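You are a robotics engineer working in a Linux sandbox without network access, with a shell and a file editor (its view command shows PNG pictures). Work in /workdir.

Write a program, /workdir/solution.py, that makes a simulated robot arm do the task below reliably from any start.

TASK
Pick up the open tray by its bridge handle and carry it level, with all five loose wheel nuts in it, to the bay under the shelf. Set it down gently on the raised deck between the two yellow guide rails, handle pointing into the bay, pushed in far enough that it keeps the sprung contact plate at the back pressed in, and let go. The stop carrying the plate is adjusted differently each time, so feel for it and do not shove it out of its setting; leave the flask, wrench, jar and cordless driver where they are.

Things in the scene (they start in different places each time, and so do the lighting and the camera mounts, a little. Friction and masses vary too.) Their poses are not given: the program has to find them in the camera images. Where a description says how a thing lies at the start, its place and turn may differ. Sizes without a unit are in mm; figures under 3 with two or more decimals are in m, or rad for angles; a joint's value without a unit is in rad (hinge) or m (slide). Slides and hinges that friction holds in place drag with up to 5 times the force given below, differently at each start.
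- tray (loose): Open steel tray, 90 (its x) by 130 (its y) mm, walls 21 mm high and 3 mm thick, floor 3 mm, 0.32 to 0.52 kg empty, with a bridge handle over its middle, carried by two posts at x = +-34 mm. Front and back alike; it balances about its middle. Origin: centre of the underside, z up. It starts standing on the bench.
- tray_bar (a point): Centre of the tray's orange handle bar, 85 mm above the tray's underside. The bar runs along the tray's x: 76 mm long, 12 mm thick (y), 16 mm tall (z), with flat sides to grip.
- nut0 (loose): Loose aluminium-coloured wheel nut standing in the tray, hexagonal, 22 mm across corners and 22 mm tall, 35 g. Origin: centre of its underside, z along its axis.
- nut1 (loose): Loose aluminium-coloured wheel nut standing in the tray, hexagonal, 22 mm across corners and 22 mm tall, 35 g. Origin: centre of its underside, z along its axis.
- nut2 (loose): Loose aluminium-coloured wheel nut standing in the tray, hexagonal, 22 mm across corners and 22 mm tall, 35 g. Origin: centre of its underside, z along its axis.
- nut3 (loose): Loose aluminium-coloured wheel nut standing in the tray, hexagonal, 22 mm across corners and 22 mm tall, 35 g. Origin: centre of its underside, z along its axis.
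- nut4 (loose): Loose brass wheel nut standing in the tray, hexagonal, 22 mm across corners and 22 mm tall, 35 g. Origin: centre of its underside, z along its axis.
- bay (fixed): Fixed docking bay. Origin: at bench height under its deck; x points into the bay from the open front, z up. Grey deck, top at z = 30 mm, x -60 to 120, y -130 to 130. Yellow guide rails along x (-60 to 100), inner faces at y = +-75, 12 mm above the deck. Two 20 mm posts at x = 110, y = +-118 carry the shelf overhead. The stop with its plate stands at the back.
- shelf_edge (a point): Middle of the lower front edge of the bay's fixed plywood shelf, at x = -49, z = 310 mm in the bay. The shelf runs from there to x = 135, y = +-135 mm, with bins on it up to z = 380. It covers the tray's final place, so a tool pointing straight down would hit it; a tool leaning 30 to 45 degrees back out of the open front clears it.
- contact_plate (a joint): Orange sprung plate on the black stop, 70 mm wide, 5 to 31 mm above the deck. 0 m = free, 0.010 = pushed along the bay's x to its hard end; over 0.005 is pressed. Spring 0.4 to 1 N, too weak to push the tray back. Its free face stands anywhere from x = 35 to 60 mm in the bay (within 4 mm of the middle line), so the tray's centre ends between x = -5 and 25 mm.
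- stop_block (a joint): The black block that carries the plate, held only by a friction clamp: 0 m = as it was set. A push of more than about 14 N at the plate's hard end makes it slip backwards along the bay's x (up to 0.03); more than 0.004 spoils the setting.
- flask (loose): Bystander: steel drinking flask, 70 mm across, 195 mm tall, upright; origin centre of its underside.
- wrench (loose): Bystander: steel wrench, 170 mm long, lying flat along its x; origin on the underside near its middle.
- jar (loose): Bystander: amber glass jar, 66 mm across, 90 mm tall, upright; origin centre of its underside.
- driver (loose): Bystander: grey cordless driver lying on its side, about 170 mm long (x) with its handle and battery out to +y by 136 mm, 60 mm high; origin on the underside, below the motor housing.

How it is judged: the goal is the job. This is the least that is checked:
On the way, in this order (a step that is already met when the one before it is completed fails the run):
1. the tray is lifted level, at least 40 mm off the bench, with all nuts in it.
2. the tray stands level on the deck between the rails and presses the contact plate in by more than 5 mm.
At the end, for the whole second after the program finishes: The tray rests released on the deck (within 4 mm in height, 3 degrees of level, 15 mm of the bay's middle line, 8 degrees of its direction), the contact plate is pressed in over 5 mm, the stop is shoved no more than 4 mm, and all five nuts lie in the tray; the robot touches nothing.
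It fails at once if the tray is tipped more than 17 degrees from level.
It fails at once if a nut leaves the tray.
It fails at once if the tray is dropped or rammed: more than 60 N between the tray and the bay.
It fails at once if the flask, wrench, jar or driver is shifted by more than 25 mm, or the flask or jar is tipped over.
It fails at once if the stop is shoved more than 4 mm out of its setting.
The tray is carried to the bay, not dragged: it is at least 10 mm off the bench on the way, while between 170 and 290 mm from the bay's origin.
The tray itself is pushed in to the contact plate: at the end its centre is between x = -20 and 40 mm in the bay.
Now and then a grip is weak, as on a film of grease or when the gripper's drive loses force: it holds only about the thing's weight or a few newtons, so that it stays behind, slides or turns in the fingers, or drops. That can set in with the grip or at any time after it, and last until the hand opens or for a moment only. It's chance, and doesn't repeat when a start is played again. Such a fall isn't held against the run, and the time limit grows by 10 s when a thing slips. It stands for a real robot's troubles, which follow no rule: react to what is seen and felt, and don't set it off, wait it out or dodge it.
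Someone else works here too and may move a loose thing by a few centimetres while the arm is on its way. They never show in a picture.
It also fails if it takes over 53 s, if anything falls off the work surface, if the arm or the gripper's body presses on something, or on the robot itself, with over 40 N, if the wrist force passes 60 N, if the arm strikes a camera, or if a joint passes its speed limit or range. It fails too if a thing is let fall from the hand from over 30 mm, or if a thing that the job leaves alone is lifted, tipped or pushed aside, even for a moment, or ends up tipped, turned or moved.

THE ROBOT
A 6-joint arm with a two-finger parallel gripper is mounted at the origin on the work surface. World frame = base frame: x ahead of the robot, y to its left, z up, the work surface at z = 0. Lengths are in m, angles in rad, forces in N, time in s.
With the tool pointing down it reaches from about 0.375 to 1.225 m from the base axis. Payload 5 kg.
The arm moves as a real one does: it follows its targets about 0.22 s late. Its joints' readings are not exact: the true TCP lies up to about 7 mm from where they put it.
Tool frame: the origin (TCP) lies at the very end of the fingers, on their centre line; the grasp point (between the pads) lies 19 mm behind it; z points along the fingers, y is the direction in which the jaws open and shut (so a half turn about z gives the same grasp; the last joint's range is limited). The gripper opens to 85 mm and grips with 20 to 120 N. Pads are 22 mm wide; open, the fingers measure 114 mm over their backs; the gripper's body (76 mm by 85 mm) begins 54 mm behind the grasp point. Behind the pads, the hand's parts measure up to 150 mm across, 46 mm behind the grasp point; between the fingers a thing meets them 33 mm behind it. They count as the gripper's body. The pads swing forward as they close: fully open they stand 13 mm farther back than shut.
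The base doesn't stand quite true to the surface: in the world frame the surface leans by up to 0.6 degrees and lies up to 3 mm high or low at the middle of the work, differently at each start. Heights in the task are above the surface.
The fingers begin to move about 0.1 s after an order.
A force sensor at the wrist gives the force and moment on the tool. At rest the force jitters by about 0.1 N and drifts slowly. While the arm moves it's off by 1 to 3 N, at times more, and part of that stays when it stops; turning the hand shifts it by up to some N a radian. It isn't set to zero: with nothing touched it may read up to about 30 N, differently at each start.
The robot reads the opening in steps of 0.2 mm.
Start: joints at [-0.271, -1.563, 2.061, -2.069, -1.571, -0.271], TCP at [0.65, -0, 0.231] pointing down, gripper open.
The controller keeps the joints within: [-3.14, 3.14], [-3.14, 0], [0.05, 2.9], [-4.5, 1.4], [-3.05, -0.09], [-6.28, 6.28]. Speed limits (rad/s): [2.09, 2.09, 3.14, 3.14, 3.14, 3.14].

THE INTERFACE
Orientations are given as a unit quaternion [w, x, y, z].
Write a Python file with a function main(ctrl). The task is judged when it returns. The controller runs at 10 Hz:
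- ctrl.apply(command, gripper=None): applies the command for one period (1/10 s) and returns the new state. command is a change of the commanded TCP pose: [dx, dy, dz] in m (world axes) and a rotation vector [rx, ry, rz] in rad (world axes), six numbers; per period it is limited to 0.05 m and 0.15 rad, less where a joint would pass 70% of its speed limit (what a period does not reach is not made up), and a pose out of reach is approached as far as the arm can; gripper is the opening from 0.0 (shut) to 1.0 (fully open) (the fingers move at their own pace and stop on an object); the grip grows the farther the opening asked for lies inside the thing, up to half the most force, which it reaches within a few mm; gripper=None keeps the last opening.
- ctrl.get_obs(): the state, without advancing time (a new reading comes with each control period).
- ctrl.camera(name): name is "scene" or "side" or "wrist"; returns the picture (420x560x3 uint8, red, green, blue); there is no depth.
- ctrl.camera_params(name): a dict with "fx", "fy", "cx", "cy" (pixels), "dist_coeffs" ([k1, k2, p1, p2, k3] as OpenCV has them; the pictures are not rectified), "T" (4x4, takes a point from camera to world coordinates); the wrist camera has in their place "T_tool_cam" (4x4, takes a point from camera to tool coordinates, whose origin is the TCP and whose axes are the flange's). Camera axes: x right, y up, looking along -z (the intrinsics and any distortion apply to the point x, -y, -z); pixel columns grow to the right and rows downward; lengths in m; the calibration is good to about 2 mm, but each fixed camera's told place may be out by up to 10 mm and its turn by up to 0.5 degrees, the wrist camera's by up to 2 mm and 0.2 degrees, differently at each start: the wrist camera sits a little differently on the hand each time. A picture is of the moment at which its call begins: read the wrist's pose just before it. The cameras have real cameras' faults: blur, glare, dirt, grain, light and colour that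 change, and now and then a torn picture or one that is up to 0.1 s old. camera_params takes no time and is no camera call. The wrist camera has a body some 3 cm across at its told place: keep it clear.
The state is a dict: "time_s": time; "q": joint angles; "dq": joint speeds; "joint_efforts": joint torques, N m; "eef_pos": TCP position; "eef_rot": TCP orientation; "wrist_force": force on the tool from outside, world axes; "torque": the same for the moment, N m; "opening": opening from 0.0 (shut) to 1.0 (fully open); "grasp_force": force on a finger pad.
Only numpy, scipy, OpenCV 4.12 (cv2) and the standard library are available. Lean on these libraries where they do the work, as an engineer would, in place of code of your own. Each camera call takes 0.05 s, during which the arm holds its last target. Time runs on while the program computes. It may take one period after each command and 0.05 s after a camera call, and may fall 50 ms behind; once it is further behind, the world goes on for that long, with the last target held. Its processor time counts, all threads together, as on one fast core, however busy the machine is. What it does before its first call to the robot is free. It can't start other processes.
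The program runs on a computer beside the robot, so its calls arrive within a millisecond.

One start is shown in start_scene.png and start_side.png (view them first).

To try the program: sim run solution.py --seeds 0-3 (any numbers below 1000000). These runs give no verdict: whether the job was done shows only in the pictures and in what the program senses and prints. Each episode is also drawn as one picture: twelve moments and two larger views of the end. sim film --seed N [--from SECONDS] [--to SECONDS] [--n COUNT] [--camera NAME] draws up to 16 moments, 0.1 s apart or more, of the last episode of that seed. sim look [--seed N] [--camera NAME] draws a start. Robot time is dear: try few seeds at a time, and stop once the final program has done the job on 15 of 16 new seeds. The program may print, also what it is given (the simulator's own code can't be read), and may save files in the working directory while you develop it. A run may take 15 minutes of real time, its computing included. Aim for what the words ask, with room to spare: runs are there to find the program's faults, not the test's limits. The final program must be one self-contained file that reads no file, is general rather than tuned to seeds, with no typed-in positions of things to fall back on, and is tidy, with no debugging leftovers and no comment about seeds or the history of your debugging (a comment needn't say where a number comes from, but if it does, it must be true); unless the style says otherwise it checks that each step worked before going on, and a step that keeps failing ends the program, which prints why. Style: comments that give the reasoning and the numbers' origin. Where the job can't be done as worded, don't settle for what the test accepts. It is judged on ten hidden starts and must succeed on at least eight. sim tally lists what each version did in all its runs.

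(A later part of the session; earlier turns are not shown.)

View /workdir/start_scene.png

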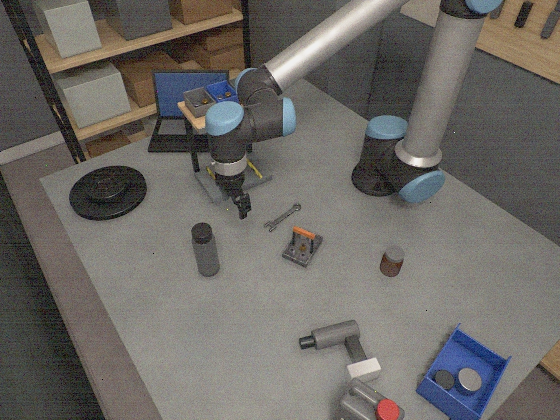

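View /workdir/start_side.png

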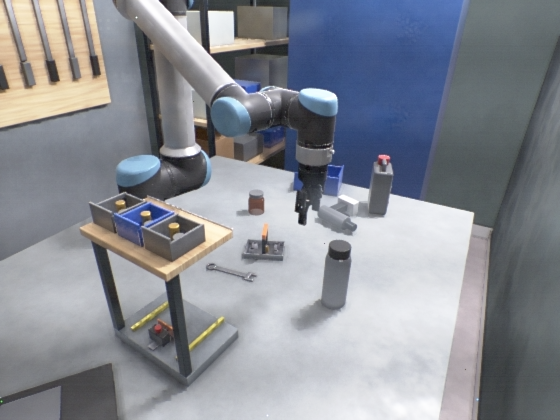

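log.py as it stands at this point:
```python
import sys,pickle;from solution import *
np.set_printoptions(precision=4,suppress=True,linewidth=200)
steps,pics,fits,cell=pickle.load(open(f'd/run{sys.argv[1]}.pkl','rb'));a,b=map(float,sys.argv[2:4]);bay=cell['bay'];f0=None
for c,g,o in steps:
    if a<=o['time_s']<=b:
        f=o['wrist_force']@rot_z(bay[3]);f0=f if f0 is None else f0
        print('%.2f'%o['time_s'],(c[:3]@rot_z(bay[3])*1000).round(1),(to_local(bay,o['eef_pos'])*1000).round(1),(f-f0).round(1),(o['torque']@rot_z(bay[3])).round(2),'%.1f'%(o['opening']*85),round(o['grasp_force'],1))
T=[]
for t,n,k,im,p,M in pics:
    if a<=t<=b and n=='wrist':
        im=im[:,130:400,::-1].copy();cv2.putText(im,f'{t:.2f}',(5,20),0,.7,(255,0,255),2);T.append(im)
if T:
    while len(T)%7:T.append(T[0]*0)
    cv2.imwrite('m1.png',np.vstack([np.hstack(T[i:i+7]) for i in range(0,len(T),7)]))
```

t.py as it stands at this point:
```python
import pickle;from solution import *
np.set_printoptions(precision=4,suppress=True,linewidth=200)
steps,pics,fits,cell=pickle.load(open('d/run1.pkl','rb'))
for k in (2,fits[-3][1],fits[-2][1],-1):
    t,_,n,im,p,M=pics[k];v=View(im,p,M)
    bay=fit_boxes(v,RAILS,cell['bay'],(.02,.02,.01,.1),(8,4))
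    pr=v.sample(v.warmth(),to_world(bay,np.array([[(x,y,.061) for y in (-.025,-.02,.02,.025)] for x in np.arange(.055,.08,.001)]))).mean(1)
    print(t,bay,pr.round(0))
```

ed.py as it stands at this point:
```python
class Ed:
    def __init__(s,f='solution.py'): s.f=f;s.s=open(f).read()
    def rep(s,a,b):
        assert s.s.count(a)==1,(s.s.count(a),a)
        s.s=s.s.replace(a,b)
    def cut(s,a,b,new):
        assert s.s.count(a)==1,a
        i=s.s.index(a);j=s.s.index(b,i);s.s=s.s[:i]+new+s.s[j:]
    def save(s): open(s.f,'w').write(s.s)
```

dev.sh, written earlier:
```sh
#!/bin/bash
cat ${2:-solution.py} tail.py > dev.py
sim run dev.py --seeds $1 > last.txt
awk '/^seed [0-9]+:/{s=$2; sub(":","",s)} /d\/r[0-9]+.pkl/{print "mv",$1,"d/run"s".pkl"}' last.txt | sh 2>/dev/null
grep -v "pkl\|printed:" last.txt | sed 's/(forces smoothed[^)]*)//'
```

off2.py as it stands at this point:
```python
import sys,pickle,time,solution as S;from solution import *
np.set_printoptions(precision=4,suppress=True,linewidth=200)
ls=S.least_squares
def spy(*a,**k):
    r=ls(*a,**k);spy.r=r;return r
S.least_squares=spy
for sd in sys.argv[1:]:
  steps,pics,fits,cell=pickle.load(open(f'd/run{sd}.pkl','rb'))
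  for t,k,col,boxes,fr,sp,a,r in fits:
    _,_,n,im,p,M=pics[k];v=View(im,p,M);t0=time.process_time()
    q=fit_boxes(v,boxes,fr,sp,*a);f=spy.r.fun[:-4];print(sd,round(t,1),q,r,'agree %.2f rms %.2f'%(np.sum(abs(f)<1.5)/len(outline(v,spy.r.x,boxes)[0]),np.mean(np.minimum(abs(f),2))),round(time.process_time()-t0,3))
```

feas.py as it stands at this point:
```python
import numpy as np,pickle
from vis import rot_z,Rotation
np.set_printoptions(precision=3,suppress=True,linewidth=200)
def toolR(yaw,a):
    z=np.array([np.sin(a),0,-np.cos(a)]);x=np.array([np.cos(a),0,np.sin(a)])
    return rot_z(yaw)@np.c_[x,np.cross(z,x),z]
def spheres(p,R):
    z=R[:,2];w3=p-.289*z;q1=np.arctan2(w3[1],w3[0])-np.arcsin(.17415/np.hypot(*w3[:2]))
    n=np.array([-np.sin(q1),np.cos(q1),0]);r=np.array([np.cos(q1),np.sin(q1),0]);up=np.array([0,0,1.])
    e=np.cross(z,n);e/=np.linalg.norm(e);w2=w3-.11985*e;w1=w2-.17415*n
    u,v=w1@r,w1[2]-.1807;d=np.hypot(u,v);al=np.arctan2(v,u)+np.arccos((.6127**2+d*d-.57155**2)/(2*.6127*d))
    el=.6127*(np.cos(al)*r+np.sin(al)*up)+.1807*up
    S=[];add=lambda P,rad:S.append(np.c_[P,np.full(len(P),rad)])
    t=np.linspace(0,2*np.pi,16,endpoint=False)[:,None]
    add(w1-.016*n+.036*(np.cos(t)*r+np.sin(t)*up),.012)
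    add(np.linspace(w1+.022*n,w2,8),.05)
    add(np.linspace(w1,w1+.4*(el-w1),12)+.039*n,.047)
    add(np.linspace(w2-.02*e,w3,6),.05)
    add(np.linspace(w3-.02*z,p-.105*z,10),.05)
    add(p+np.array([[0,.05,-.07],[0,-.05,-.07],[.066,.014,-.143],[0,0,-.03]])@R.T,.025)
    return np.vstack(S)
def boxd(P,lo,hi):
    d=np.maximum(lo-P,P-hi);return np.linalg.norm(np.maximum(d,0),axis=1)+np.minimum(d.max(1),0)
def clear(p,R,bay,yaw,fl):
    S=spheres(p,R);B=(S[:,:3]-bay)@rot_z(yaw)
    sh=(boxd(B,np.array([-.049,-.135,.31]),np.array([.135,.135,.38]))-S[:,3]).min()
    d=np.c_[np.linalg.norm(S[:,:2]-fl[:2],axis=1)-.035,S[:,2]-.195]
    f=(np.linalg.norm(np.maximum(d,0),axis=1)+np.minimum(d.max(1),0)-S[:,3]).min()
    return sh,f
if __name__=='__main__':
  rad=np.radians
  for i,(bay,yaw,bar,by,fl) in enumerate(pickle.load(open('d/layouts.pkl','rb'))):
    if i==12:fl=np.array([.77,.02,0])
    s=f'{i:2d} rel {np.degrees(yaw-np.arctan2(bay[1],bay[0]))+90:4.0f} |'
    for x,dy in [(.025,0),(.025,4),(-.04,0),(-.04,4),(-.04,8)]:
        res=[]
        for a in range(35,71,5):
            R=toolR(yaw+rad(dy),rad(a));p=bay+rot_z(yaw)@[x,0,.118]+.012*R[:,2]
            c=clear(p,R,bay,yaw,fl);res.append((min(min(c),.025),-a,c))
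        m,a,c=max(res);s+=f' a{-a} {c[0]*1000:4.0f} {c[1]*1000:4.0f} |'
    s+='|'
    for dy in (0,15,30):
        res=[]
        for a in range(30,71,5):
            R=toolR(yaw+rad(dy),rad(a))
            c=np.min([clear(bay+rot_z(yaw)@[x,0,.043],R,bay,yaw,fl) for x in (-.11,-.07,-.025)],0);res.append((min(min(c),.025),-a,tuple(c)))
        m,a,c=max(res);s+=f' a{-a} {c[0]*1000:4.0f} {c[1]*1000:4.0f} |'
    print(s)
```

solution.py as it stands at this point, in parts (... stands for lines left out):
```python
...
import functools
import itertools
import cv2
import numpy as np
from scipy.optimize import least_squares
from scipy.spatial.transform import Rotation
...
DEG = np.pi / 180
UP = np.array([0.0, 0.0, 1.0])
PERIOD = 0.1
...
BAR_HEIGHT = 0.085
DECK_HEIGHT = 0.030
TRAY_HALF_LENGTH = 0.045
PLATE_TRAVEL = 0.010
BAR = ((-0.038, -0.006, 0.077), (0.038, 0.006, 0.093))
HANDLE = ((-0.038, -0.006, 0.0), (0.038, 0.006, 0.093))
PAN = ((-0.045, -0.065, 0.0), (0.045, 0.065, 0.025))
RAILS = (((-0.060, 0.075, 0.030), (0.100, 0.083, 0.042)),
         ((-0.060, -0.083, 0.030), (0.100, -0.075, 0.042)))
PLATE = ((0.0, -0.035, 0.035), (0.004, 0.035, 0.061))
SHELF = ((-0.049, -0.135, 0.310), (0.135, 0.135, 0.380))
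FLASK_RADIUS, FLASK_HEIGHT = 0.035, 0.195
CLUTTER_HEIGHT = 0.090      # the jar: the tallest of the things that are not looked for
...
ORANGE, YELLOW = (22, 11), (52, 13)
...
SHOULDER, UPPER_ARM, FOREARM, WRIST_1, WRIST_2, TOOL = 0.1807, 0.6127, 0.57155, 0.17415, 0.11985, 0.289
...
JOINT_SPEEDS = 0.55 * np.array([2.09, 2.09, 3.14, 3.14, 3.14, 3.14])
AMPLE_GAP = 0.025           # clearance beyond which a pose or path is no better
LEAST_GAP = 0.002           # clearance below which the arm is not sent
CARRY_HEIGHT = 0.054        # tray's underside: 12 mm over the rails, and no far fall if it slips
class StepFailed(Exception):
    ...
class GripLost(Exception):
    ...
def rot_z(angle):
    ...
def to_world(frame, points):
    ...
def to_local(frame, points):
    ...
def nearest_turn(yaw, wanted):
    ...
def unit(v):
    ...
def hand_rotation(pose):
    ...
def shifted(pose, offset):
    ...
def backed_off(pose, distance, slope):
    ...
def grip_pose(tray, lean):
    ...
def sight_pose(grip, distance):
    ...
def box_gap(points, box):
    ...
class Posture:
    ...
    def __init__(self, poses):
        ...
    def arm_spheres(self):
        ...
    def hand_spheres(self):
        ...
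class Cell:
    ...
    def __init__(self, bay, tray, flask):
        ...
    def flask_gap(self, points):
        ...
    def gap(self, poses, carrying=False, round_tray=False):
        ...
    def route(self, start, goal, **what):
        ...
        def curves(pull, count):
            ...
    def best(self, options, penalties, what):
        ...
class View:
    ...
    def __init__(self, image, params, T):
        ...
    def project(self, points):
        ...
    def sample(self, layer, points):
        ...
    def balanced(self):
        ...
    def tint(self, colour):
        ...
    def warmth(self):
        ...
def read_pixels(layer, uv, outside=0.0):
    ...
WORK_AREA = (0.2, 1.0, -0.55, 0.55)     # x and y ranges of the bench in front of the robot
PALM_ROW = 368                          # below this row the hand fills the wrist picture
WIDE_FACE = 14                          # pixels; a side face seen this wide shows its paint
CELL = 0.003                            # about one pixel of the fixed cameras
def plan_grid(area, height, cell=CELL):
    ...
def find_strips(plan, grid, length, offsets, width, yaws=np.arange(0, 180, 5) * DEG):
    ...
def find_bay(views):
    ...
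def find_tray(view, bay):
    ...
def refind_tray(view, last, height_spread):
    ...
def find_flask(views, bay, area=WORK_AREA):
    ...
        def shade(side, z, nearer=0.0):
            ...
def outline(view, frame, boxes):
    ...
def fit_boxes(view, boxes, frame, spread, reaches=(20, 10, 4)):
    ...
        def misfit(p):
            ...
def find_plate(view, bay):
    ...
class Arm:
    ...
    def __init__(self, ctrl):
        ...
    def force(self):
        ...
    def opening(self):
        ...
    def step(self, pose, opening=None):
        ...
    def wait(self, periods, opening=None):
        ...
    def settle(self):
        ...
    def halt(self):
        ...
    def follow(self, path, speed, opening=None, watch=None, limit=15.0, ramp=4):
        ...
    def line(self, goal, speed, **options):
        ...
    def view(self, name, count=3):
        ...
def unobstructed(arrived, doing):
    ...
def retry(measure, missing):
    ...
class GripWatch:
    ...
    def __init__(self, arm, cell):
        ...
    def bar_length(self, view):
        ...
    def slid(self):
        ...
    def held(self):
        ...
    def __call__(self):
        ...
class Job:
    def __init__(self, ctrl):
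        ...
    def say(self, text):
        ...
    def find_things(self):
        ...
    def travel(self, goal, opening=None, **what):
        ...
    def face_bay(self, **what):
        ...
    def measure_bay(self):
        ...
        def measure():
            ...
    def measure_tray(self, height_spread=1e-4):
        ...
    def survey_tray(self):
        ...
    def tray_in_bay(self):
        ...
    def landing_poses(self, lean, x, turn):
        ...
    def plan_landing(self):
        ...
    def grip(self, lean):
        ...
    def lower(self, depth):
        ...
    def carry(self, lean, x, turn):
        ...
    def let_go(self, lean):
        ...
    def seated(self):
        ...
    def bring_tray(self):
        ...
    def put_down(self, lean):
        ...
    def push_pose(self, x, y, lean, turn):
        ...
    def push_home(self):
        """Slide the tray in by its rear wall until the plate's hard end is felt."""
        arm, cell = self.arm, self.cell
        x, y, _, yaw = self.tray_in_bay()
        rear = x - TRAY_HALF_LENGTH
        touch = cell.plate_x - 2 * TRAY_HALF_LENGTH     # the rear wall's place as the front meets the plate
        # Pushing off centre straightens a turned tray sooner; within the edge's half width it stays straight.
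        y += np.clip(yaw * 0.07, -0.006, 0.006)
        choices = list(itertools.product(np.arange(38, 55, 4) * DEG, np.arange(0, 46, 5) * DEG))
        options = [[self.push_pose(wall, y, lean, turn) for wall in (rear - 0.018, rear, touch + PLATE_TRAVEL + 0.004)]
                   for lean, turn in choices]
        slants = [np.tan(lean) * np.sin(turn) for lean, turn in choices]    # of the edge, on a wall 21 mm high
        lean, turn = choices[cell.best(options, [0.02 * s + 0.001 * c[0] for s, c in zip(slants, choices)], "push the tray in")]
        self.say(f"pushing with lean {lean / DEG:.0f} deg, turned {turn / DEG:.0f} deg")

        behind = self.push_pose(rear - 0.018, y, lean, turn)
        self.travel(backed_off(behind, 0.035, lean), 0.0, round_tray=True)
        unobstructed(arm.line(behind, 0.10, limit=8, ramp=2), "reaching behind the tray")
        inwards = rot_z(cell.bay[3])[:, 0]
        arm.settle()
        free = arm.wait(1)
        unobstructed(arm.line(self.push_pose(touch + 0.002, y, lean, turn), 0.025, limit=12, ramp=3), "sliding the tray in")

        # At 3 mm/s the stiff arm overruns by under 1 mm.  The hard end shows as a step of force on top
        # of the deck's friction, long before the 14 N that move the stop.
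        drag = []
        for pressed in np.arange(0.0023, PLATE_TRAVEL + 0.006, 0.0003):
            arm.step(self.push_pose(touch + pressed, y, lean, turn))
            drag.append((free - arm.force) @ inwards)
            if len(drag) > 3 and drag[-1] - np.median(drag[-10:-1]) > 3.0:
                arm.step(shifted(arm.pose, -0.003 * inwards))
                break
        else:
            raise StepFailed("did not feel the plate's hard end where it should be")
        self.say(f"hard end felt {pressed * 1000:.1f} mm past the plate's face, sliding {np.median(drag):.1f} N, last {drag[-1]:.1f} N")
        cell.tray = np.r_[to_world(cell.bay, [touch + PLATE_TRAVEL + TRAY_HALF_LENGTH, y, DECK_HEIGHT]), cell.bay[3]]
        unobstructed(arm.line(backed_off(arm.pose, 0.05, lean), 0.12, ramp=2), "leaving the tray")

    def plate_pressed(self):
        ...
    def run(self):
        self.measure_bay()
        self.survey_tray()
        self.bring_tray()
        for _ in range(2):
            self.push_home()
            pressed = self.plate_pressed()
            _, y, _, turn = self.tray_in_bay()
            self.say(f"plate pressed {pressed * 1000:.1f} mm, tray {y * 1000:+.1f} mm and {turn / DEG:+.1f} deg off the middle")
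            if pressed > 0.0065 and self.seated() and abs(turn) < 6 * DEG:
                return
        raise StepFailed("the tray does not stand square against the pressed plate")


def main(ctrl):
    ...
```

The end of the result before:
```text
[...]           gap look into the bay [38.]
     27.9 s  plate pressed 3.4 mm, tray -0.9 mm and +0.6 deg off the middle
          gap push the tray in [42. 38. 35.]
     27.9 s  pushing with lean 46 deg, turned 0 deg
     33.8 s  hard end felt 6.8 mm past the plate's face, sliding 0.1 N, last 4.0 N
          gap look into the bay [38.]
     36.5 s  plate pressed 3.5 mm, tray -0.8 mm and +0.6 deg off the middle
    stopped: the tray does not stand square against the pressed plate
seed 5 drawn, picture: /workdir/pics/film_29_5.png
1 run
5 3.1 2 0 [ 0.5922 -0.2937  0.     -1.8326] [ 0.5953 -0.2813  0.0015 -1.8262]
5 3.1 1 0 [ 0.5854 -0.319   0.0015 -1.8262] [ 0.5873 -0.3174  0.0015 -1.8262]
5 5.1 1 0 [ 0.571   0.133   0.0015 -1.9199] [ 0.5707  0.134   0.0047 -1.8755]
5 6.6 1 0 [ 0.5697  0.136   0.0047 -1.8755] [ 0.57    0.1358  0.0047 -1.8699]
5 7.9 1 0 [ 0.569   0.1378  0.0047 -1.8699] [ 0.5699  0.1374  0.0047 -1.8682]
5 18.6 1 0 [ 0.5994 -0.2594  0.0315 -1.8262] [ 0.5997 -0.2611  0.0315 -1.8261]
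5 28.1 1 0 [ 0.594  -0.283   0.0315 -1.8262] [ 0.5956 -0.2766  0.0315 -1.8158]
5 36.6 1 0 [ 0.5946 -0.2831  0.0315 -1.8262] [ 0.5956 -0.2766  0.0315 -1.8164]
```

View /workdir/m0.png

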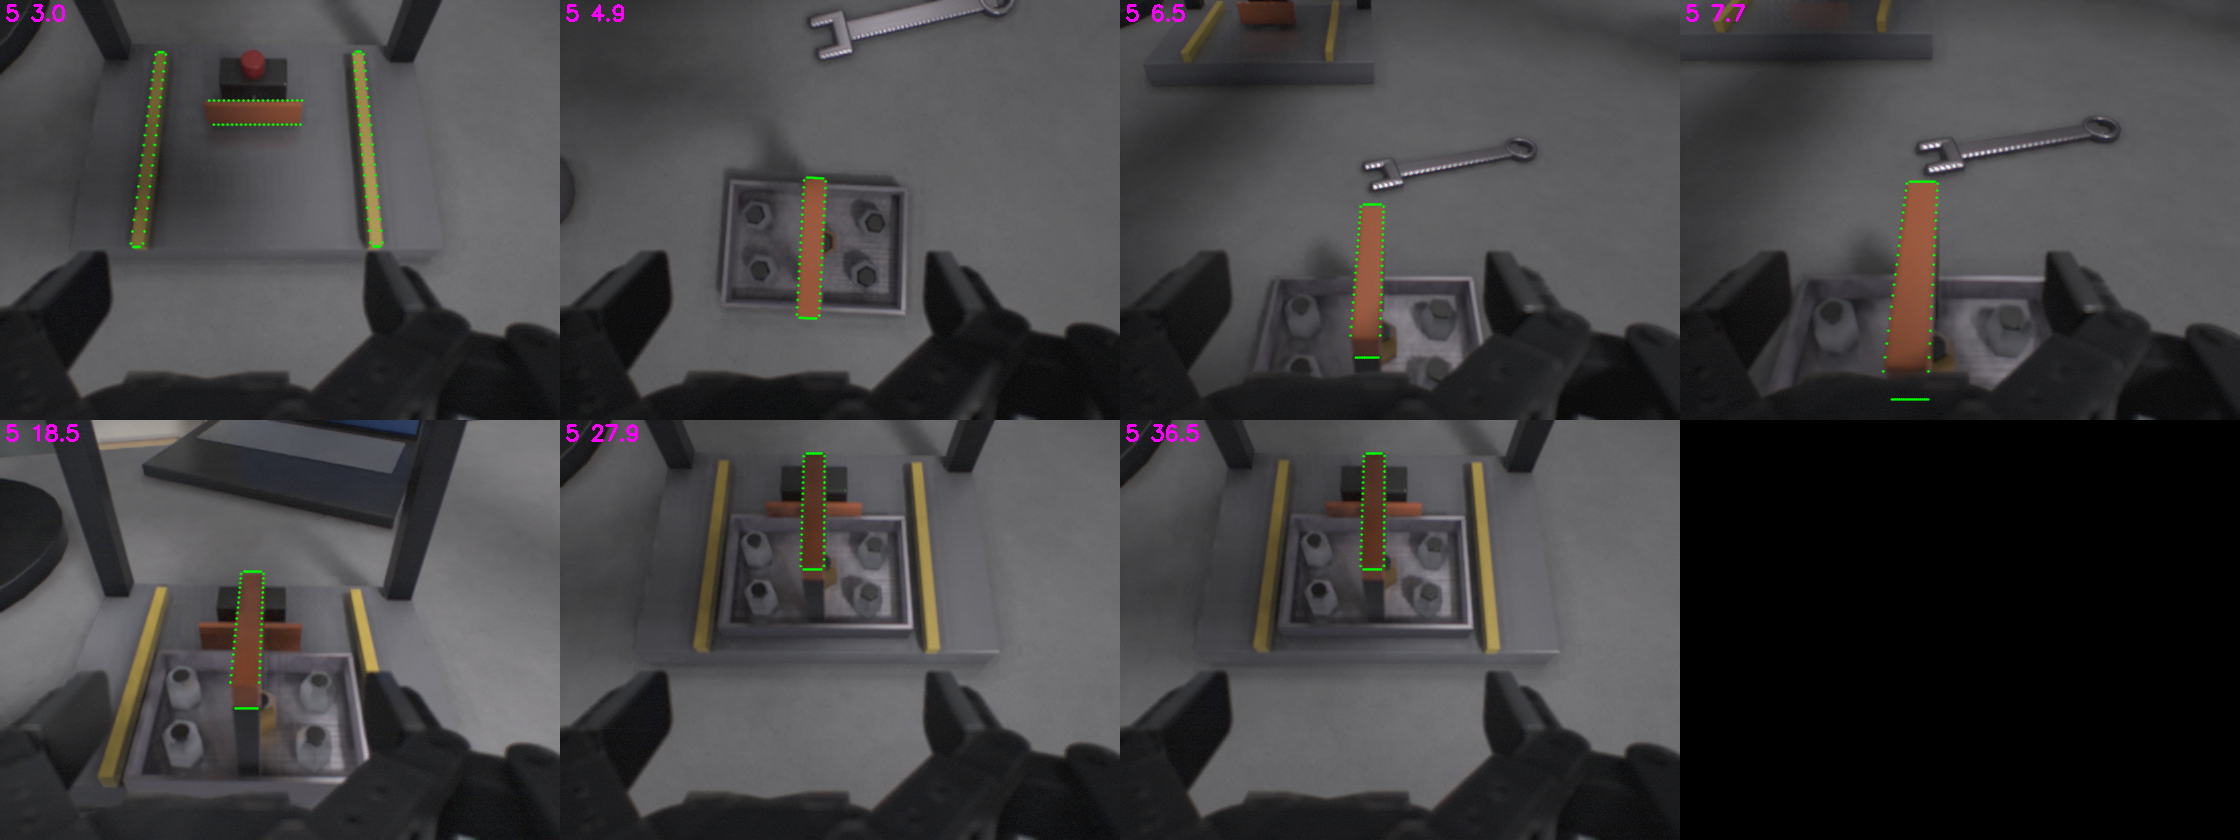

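```bash
cd /workdir; python3 log.py 5 22 25.6; cat > t.py <<'E'
import pickle;from solution import *
np.set_printoptions(precision=4,suppress=True,linewidth=200)
T=[]
for sd in (1,5):
  steps,pics,fits,cell=pickle.load(open(f'd/run{sd}.pkl','rb'))
  for k in (2,-1):
    t,_,n,im,p,M=pics[k];v=View(im,p,M)
    bay=fit_boxes(v,RAILS,cell['bay'],(.02,.02,.01,.1),(8,4))
    x,y=np.meshgrid(np.arange(.02,.12,.0002),np.arange(.05,-.05,-.0002))
    o=v.sample(v.rgb,to_world(bay,np.stack([x,y,x*0+.061],-1)))[:,:,::-1].copy()
    o=(255*(o/255)**.6).astype('u1')
    for i in range(0,500,50):cv2.line(o,(i,0),(i,30),(0,255,0));cv2.putText(o,str(20+i//5),(i,45),0,.4,(0,255,0))
    T.append(o)
cv2.imwrite('m0.png',np.hstack([np.vstack(T[:2]),np.vstack(T[2:])]))
E
python3 t.py
```

View /workdir/m0.png

```text
22.02 [1.6 0.  0. ] [-88.2  -0.8  40.1] [0. 0. 0.] [0.45 0.93 0.35] 0.0 0.0
22.12 [ 2.3 -0.   0. ] [-87.4  -0.8  40. ] [-0.3 -0.2 -0.1] [0.45 0.91 0.34] 0.0 0.0
22.22 [2.3 0.  0. ] [-85.9  -0.8  40. ] [-0.2  0.1 -0. ] [0.44 0.92 0.35] 0.0 0.0
22.32 [ 2.3 -0.   0. ] [-84.   -0.8  40. ] [-0.3 -0.3 -0.2] [0.45 0.92 0.35] 0.0 0.0
22.42 [ 2.3 -0.   0. ] [-81.8  -0.8  40. ] [-0.1 -0.   0.1] [0.44 0.91 0.34] 0.0 0.0
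22.52 [ 2.3 -0.   0. ] [-79.5  -0.8  40. ] [ 0.6 -0.2 -0.5] [0.43 0.93 0.34] 0.0 0.0
22.62 [ 2.3 -0.   0. ] [-77.2  -0.8  40. ] [ 0.1 -0.5 -0.1] [0.44 0.92 0.34] 0.0 0.0
22.72 [2.3 0.  0. ] [-74.9  -0.8  40. ] [-0.1 -0.4  0.1] [0.45 0.93 0.34] 0.0 0.0
22.82 [ 2.3 -0.   0. ] [-72.6  -0.8  40. ] [ 0.  -0.4 -0.2] [0.43 0.91 0.34] 0.0 0.0
22.92 [ 2.3 -0.   0. ] [-70.3  -0.8  40. ] [-0.3 -0.6 -0. ] [0.43 0.9  0.35] 0.0 0.0
23.02 [ 2.3 -0.   0. ] [-68.   -0.8  40. ] [-1.2 -0.  -0.4] [0.44 1.11 0.35] -0.0 0.5
23.12 [2.3 0.  0. ] [-65.6  -0.8  40. ] [-1.1 -0.3  0. ] [0.45 1.13 0.33] -0.0 0.6
23.22 [ 2.3 -0.   0. ] [-63.3  -0.8  40. ] [-1.1 -0.8  0.1] [0.43 1.15 0.36] -0.0 0.6
23.32 [1.6 0.  0. ] [-61.   -0.8  40. ] [-1.3 -0.8 -0.5] [0.43 1.17 0.36] -0.0 0.6
23.42 [ 0.8 -0.   0. ] [-59.   -0.8  40. ] [-1.  -0.1 -0.3] [0.44 1.18 0.34] -0.0 0.5
23.52 [0.3 0.  0. ] [-57.4  -0.8  40. ] [-1.3 -0.6 -0.4] [0.44 1.17 0.35] -0.0 0.5
23.62 [ 0.3 -0.   0. ] [-56.5  -0.8  40. ] [-1.3 -0.6 -0.6] [0.41 1.25 0.31] -0.0 0.7
23.72 [0.3 0.  0. ] [-55.9  -0.8  40. ] [-1.2 -0.6 -0.6] [0.42 1.25 0.31] -0.0 0.7
23.82 [ 0.3 -0.   0. ] [-55.5  -0.8  40. ] [-1.5 -0.6 -0.6] [0.41 1.26 0.31] -0.0 0.8
23.92 [0.3 0.  0. ] [-55.1  -0.9  40. ] [-1.6 -0.5 -0.4] [0.41 1.27 0.31] -0.0 0.8
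24.02 [ 0.3 -0.   0. ] [-54.8  -0.8  40. ] [-1.3 -0.4 -0.3] [0.41 1.28 0.33] -0.0 0.8
24.12 [ 0.3 -0.   0. ] [-54.5  -0.9  40. ] [-1.2 -0.2 -0.5] [0.42 1.28 0.33] -0.0 0.8
24.22 [0.3 0.  0. ] [-54.2  -0.8  40. ] [-1.5 -0.6 -0.4] [0.41 1.28 0.31] -0.0 0.8
24.32 [0.3 0.  0. ] [-53.9  -0.9  40. ] [-1.5 -0.4 -0.6] [0.41 1.29 0.33] -0.0 0.8
24.42 [ 0.3 -0.   0. ] [-53.6  -0.9  40. ] [-1.3 -0.3 -0.7] [0.4  1.3  0.34] -0.0 0.8
24.52 [ 0.3 -0.   0. ] [-53.3  -0.9  40. ] [-1.2 -0.5 -0.7] [0.41 1.31 0.32] -0.0 0.8
24.62 [0.3 0.  0. ] [-53.   -0.9  40. ] [-1.5 -0.4 -0.8] [0.41 1.31 0.32] -0.0 0.8
24.72 [ 0.3 -0.   0. ] [-52.7  -0.9  40. ] [-1.7 -0.4 -0.6] [0.45 1.33 0.34] -0.0 0.8
24.82 [0.3 0.  0. ] [-52.4  -0.9  40. ] [-1.7 -0.2 -0.5] [0.42 1.32 0.34] -0.0 0.8
24.92 [ 0.3 -0.   0. ] [-52.1  -0.8  40. ] [-1.7 -0.4 -0.7] [0.44 1.32 0.34] -0.0 0.9
25.02 [0.3 0.  0. ] [-51.8  -0.9  39.9] [-3.8 -0.4 -0. ] [0.41 1.65 0.31] -0.0 1.9
25.12 [ 0.3 -0.   0. ] [-51.7  -0.8  39.9] [-6.9 -0.8  0.9] [0.34 2.06 0.22] -0.0 3.4
25.22 [-3. -0.  0.] [-51.6  -0.8  39.9] [-8.6 -0.9  1.5] [0.27 2.29 0.15] -0.0 4.4
25.32 [-3.6  0.   3.5] [-52.3  -0.9  40. ] [-0.2 -0.3 -1.1] [0.45 1.1  0.34] -0.0 0.2
25.42 [-7.2  0.   6.9] [-54.3  -0.9  41.3] [ 0.2 -0.6 -0.2] [0.44 0.91 0.36] -0.0 0.0
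25.52 [-7.2  0.   6.9] [-58.5  -0.9  44.8] [ 0.1 -0.3 -0.9] [0.46 0.89 0.35] -0.0 0.0
```

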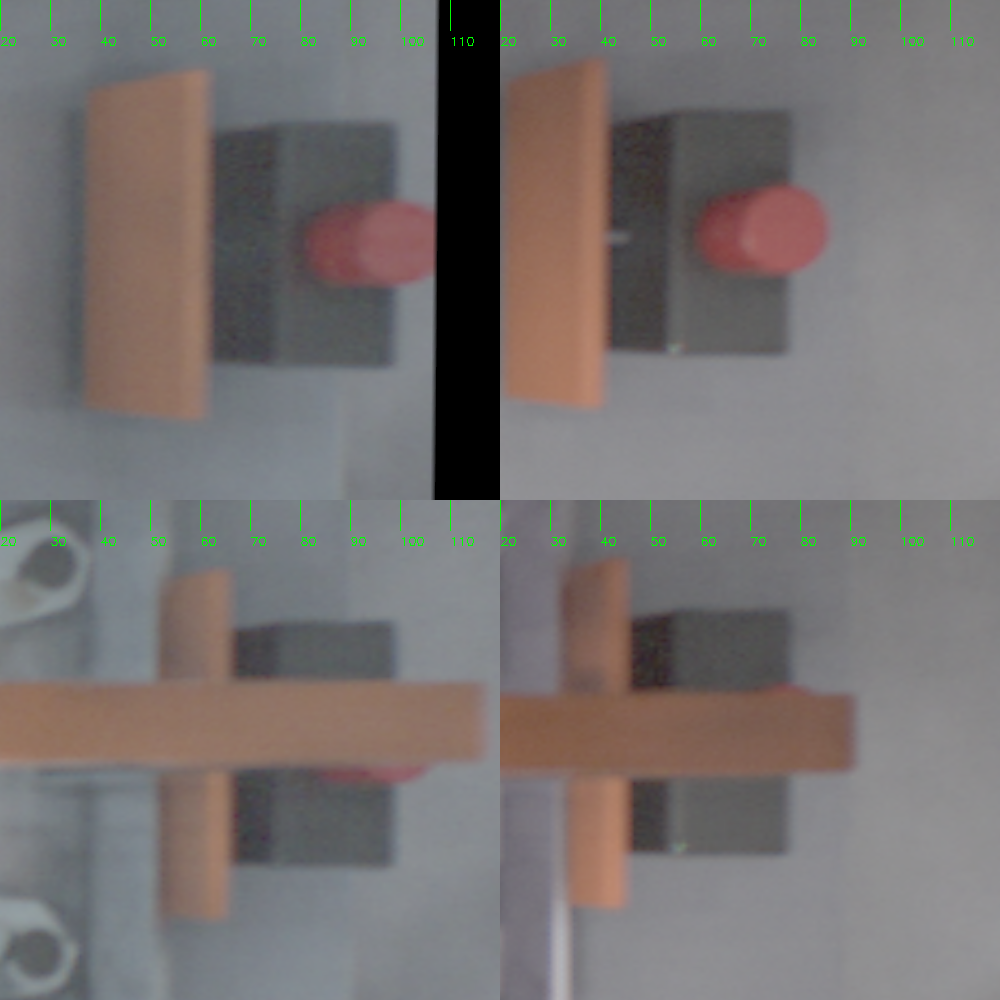

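```bash
cd /workdir; python3 - <<'E'
from ed import Ed
import shutil;shutil.copy('solution.py','exp.py')
e=Ed('exp.py')
e.rep('''                arm.step(shifted(arm.pose, -0.003 * inwards))
''','''                for k in range(30):
                    f=arm.wait(2);v=arm.view("wrist",1) if k%3==0 else 0
                    print(k,round(pressed*1000+k*.25,1),(to_local(cell.bay,arm.obs['eef_pos'])*1000).round(2),((arm.force-free)@rot_z(cell.bay[3])).round(1))
                    if (free-arm.force)@inwards>45:break
                    arm.step(shifted(arm.pose, 0.00025 * inwards))
                arm.step(shifted(arm.pose, -0.003 * inwards))
''')
e.rep('for _ in range(2):\n            self.push_home','for _ in range(1):\n            self.push_home')
e.rep('        self.survey_tray()\n','''        p0=self.arm.pose
        self.travel(np.r_[to_world(self.cell.bay,[-.09,-.03,.10]),self.cell.bay[3]+.5,72*DEG,0]);self.arm.view("wrist")
        self.travel(p0)
        self.survey_tray()
''')
e.save()
E
./dev.sh 5 exp.py; python3 log.py 5 27 45 >/dev/null; python3 - <<'E'
import pickle,cv2,numpy as np
s,p,f,c=pickle.load(open('d/run5.pkl','rb'))
g=lambda im:(255*(im[:,:,::-1]/255)**.6).astype('u1')
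L=[x for x in p if x[0]>26 and x[2]==1]
cv2.imwrite('m0.png',np.vstack([np.hstack([cv2.resize(g(p[3][3]),None,fx=1.5,fy=1.5),cv2.resize(g(p[-1][3]),None,fx=1.5,fy=1.5)]),np.hstack([cv2.resize(g(x[3][100:310,320:560]),(560,490)) for x in (L[0],L[len(L)//2],L[-1])])]))
E
```

View /workdir/m0.png

```text
seed 5: ran (52.88 s, 0.38 s of it while the program computed)
  peaks : {'wrist_N': 50.44, 'joint_speed': 0.52}
          gap look into the bay [39.]
      3.0 s  bay measured, plate at x = 36.9 mm
          gap set the tray down [ 81. 130.  40.  39.  49.]
      8.8 s  lean 62 deg, landing at x = -22 mm, turned 0 deg
     13.9 s  the tray slid in the fingers: taking it anew
          gap set the tray down [ 78. 127.  40.  39.  49.]
     20.8 s  lean 62 deg, landing at x = -22 mm, turned 0 deg
     24.7 s  the tray slid in the fingers: taking it anew
          gap set the tray down [ 78. 127.  40.  39.  49.]
     27.3 s  lean 62 deg, landing at x = -22 mm, turned 0 deg
     32.3 s  tray lifted, 6.0 N
     39.2 s  tray set down, -2.1 mm from the expected height
          gap push the tray in [33. 41. 35.]
     40.8 s  pushing with lean 46 deg, turned 0 deg
    0 7.1 [-51.47  -0.8   39.89] [-12.7  -1.4   2.6]
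    1 7.3 [-51.3   -0.78  39.89] [-16.1  -2.    3.9]
    2 7.6 [-51.17  -0.77  39.89] [-19.1  -2.4   4.9]
    3 7.8 [-51.03  -0.74  39.9 ] [-22.   -2.9   5.9]
    4 8.1 [-50.9   -0.71  39.9 ] [-25.3  -3.4   7. ]
    5 8.3 [-50.77  -0.7   39.9 ] [-28.2  -3.7   8.2]
    6 8.6 [-50.64  -0.65  39.91] [-31.1  -4.3   9.3]
    7 8.8 [-50.5   -0.63  39.91] [-34.7  -4.7  10.4]
    8 9.1 [-50.39  -0.6   39.91] [-37.7  -5.2  11.6]
    9 9.3 [-50.27  -0.58  39.9 ] [-41.2  -5.5  12.8]
    10 9.6 [-50.14  -0.55  39.9 ] [-44.3  -5.9  14.1]
    11 9.8 [-50.02  -0.5   39.92] [-47.8  -6.2  15.4]
     51.4 s  hard end felt 7.1 mm past the plate's face, sliding 1.9 N, last 7.9 N
    stopped: the hand met something while leaving the tray
seed 5 drawn, picture: /workdir/pics/film_30_5.png
1 run
```

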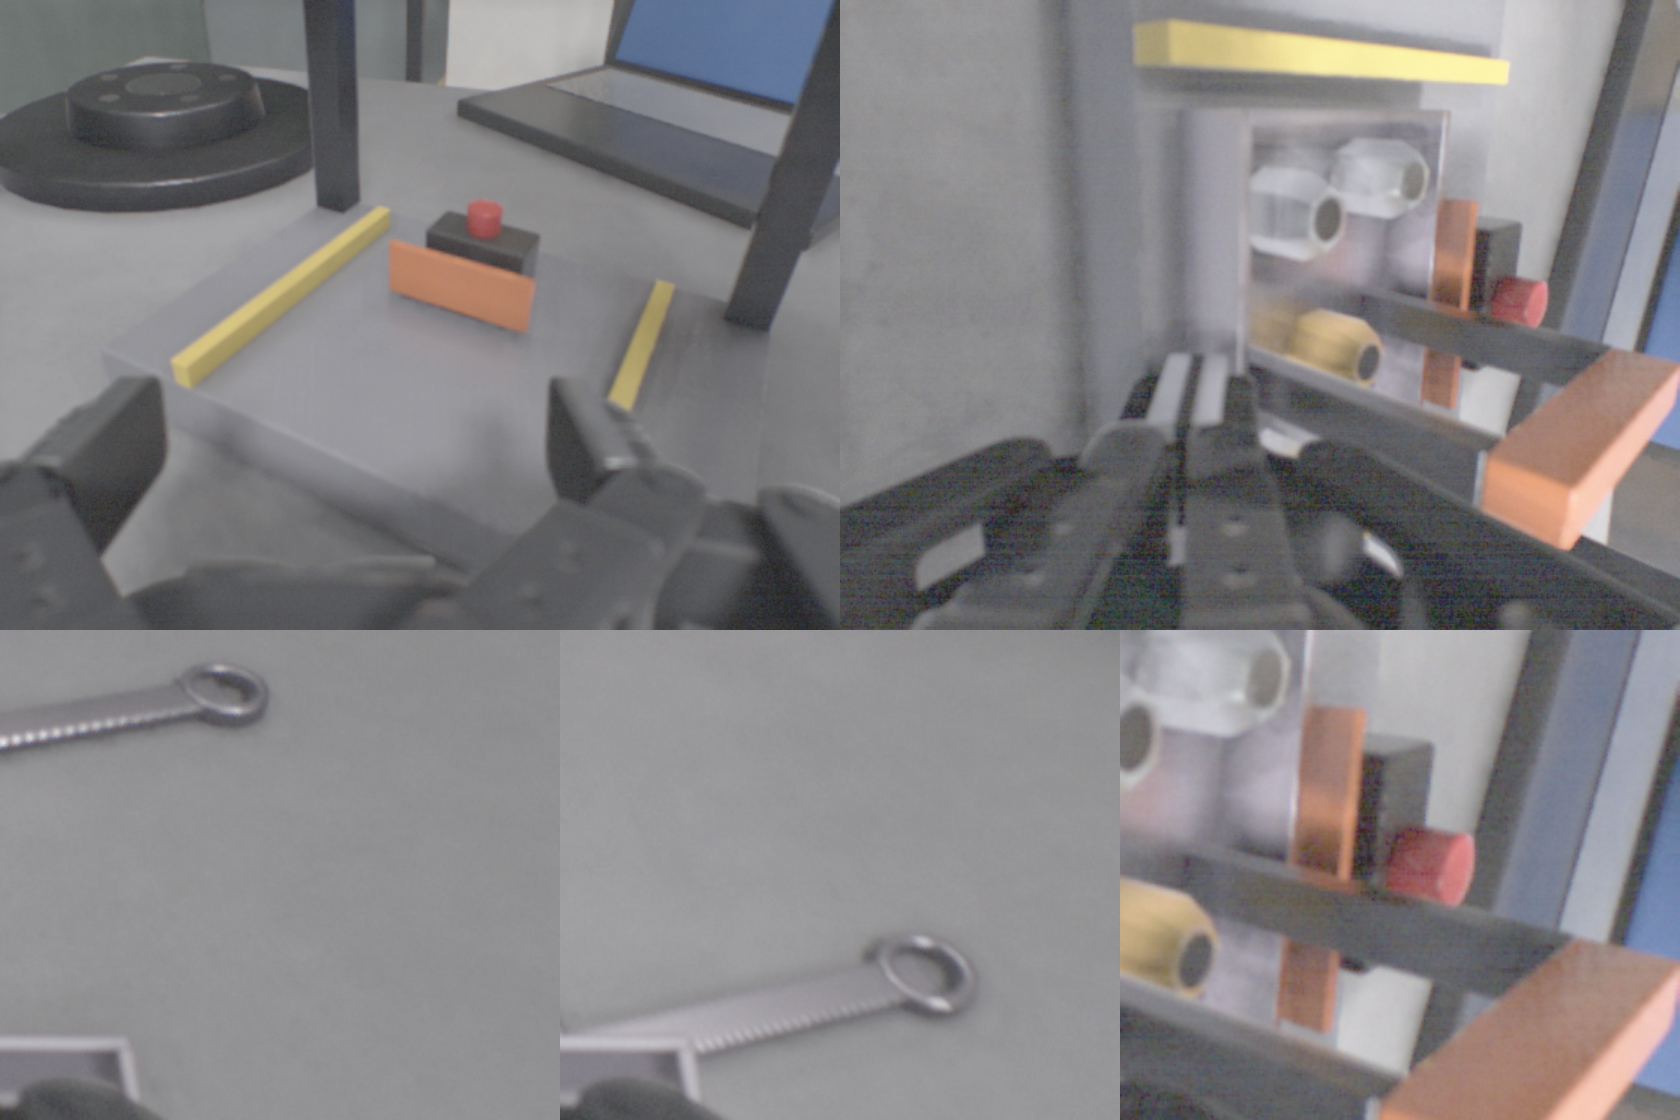

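```bash
cd /workdir; python3 - <<'E'
from ed import Ed
import shutil;shutil.copy('solution.py','exp.py')
e=Ed('exp.py')
e.rep('        self.survey_tray()\n','''        c=self.cell;px=c.plate_x
        for x,y,z,t,l in [(px+.015,0,.10,0,30),(px+.02,-.005,.10,50,35),(px+.01,-.075,.085,80,60),(px+.04,-.09,.075,85,72)]:
            g=np.r_[to_world(c.bay,[x,y,z]),c.bay[3]+t*DEG,l*DEG,0]
            print(c.gap(g),Posture(g[None]).joints)
            if c.gap(g)>.005:
                self.travel(g);self.arm.view("wrist")
        return
''')
e.save()
E
cat > t.py <<'E'
import pickle;from solution import *
np.set_printoptions(precision=2,suppress=True,linewidth=200)
for sd,px in ((14,.05),(3,.05),(6,.05),(7,.05),(12,.05),(5,.04)):
  bay,yaw,_,_,fl=pickle.load(open('d/layouts.pkl','rb'))[sd];c=Cell(np.r_[bay,yaw],None,fl)
  print(sd)
  for x,y,z,t,l in [(px+.015,0,.10,0,42),(px+.02,-.005,.10,30,45),(px+.02,-.005,.10,50,45),(px+.01,-.045,.085,70,50),(px+.01,-.075,.085,80,60),(px+.02,.03,.085,-40,60),(px+.02,.06,.085,-80,60)]:
    g=np.r_[to_world(c.bay,[x,y,z]),c.bay[3]+t*DEG,l*DEG,0];print(t,l,round(float(c.gap(g))*1000),Posture(g[None]).joints)
E
python3 t.py; python3 - <<'E'
import pickle,cv2,numpy as np
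from solution import *
L=pickle.load(open('d/layouts.pkl','rb'));T=[]
for sd in (1,3,5,6,7,8,9,13,14,20,22,12):
    D=pickle.load(open(f'd/start{sd}.pkl','rb'));v=View(np.mean(D['side'][1],0),D['side'][0],D['side'][0]['T'])
    u=v.project(to_world(np.r_[L[sd][0],L[sd][1]],[.07,0,.04])).astype(int)
    T.append(cv2.resize(v.rgb[u[1]-25:u[1]+25,u[0]-28:u[0]+28,::-1],None,fx=8,fy=8,interpolation=cv2.INTER_CUBIC))
cv2.imwrite('m0.png',np.vstack([np.hstack(T[i:i+4]) for i in (0,4,8)]))
E
```

View /workdir/m0.png

```text
14
0 42 8 [[-0.6  -1.29  2.41 -3.22 -2.11  0.72]]
30 45 0 [[-0.79 -1.28  2.55 -3.63 -1.68  0.11]]
50 45 -22 [[-0.96 -1.3   2.59 -3.61 -1.31 -0.27]]
70 50 53 [[-1.22 -1.28  2.68 -3.56 -0.88 -0.76]]
80 60 41 [[-1.42 -1.23  2.73 -3.43 -0.56 -1.15]]
-40 60 -16 [[-0.43 -1.12  2.08 -2.25 -2.59  1.89]]
-80 60 -52 [[-0.51 -0.95  1.63 -1.36 -2.23  2.68]]
3
0 42 8 [[-0.63 -1.31  2.43 -3.15 -2.16  0.84]]
30 45 0 [[-0.81 -1.29  2.58 -3.62 -1.76  0.2 ]]
50 45 -22 [[-0.99 -1.32  2.64 -3.66 -1.39 -0.18]]
70 50 47 [[-1.27 -1.28  2.75 -3.68 -0.93 -0.67]]
80 60 30 [[-1.51 -1.19  2.81 -3.63 -0.59 -1.06]]
-40 60 -35 [[-0.48 -1.13  2.06 -2.1  -2.57  2.05]]
-80 60 -48 [[-0.58 -0.96  1.64 -1.33 -2.18  2.73]]
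6
0 42 -29 [[-0.42 -1.23  2.19 -2.75 -2.28  1.25]]
30 45 0 [[-0.5  -1.22  2.38 -3.37 -2.06  0.55]]
50 45 -22 [[-0.63 -1.23  2.46 -3.57 -1.74  0.18]]
70 50 26 [[-0.82 -1.18  2.61 -3.85 -1.34 -0.2 ]]
80 60 -23 [[-1.02 -1.01  2.7  -4.19 -1.   -0.38]]
-40 60 -81 [[-0.37 -1.    1.74 -1.62 -2.43  2.4 ]]
-80 60 -50 [[-0.5  -0.82  1.36 -1.13 -2.    2.88]]
7
0 42 -35 [[-0.43 -1.25  2.21 -2.69 -2.29  1.33]]
30 45 0 [[-0.5  -1.24  2.4  -3.34 -2.1   0.62]]
50 45 -22 [[-0.62 -1.25  2.48 -3.57 -1.8   0.23]]
70 50 25 [[-0.82 -1.18  2.64 -3.89 -1.4  -0.15]]
80 60 -25 [[-1.02 -1.    2.74 -4.27 -1.06 -0.33]]
-40 60 -78 [[-0.39 -1.01  1.75 -1.58 -2.4   2.46]]
-80 60 -45 [[-0.53 -0.84  1.4  -1.14 -1.96  2.9 ]]
12
0 42 -23 [[-0.54 -1.23  2.2  -2.8  -2.27  1.19]]
30 45 0 [[-0.63 -1.22  2.38 -3.41 -2.02  0.5 ]]
50 45 -22 [[-0.76 -1.23  2.46 -3.58 -1.7   0.13]]
70 50 27 [[-0.97 -1.18  2.61 -3.83 -1.29 -0.25]]
80 60 -21 [[-1.16 -1.02  2.69 -4.14 -0.94 -0.43]]
-40 60 -74 [[-0.48 -1.    1.76 -1.67 -2.46  2.36]]
-80 60 -53 [[-0.6  -0.82  1.37 -1.14 -2.02  2.86]]
5
0 42 -22 [[-0.52 -1.25  2.24 -2.8  -2.27  1.2 ]]
30 45 7 [[-0.62 -1.24  2.42 -3.42 -2.03  0.51]]
50 45 -18 [[-0.75 -1.25  2.5  -3.6  -1.7   0.13]]
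70 50 27 [[-0.97 -1.19  2.65 -3.87 -1.28 -0.25]]
80 60 -20 [[-1.18 -1.01  2.74 -4.19 -0.93 -0.45]]
-40 60 -67 [[-0.47 -1.03  1.81 -1.68 -2.45  2.37]]
-80 60 -51 [[-0.59 -0.85  1.43 -1.17 -2.02  2.86]]
[ WARN:0@0.432] global loadsave.cpp:1063 imwrite_ Unsupported depth image for selected encoder is fallbacked to CV_8U.
```

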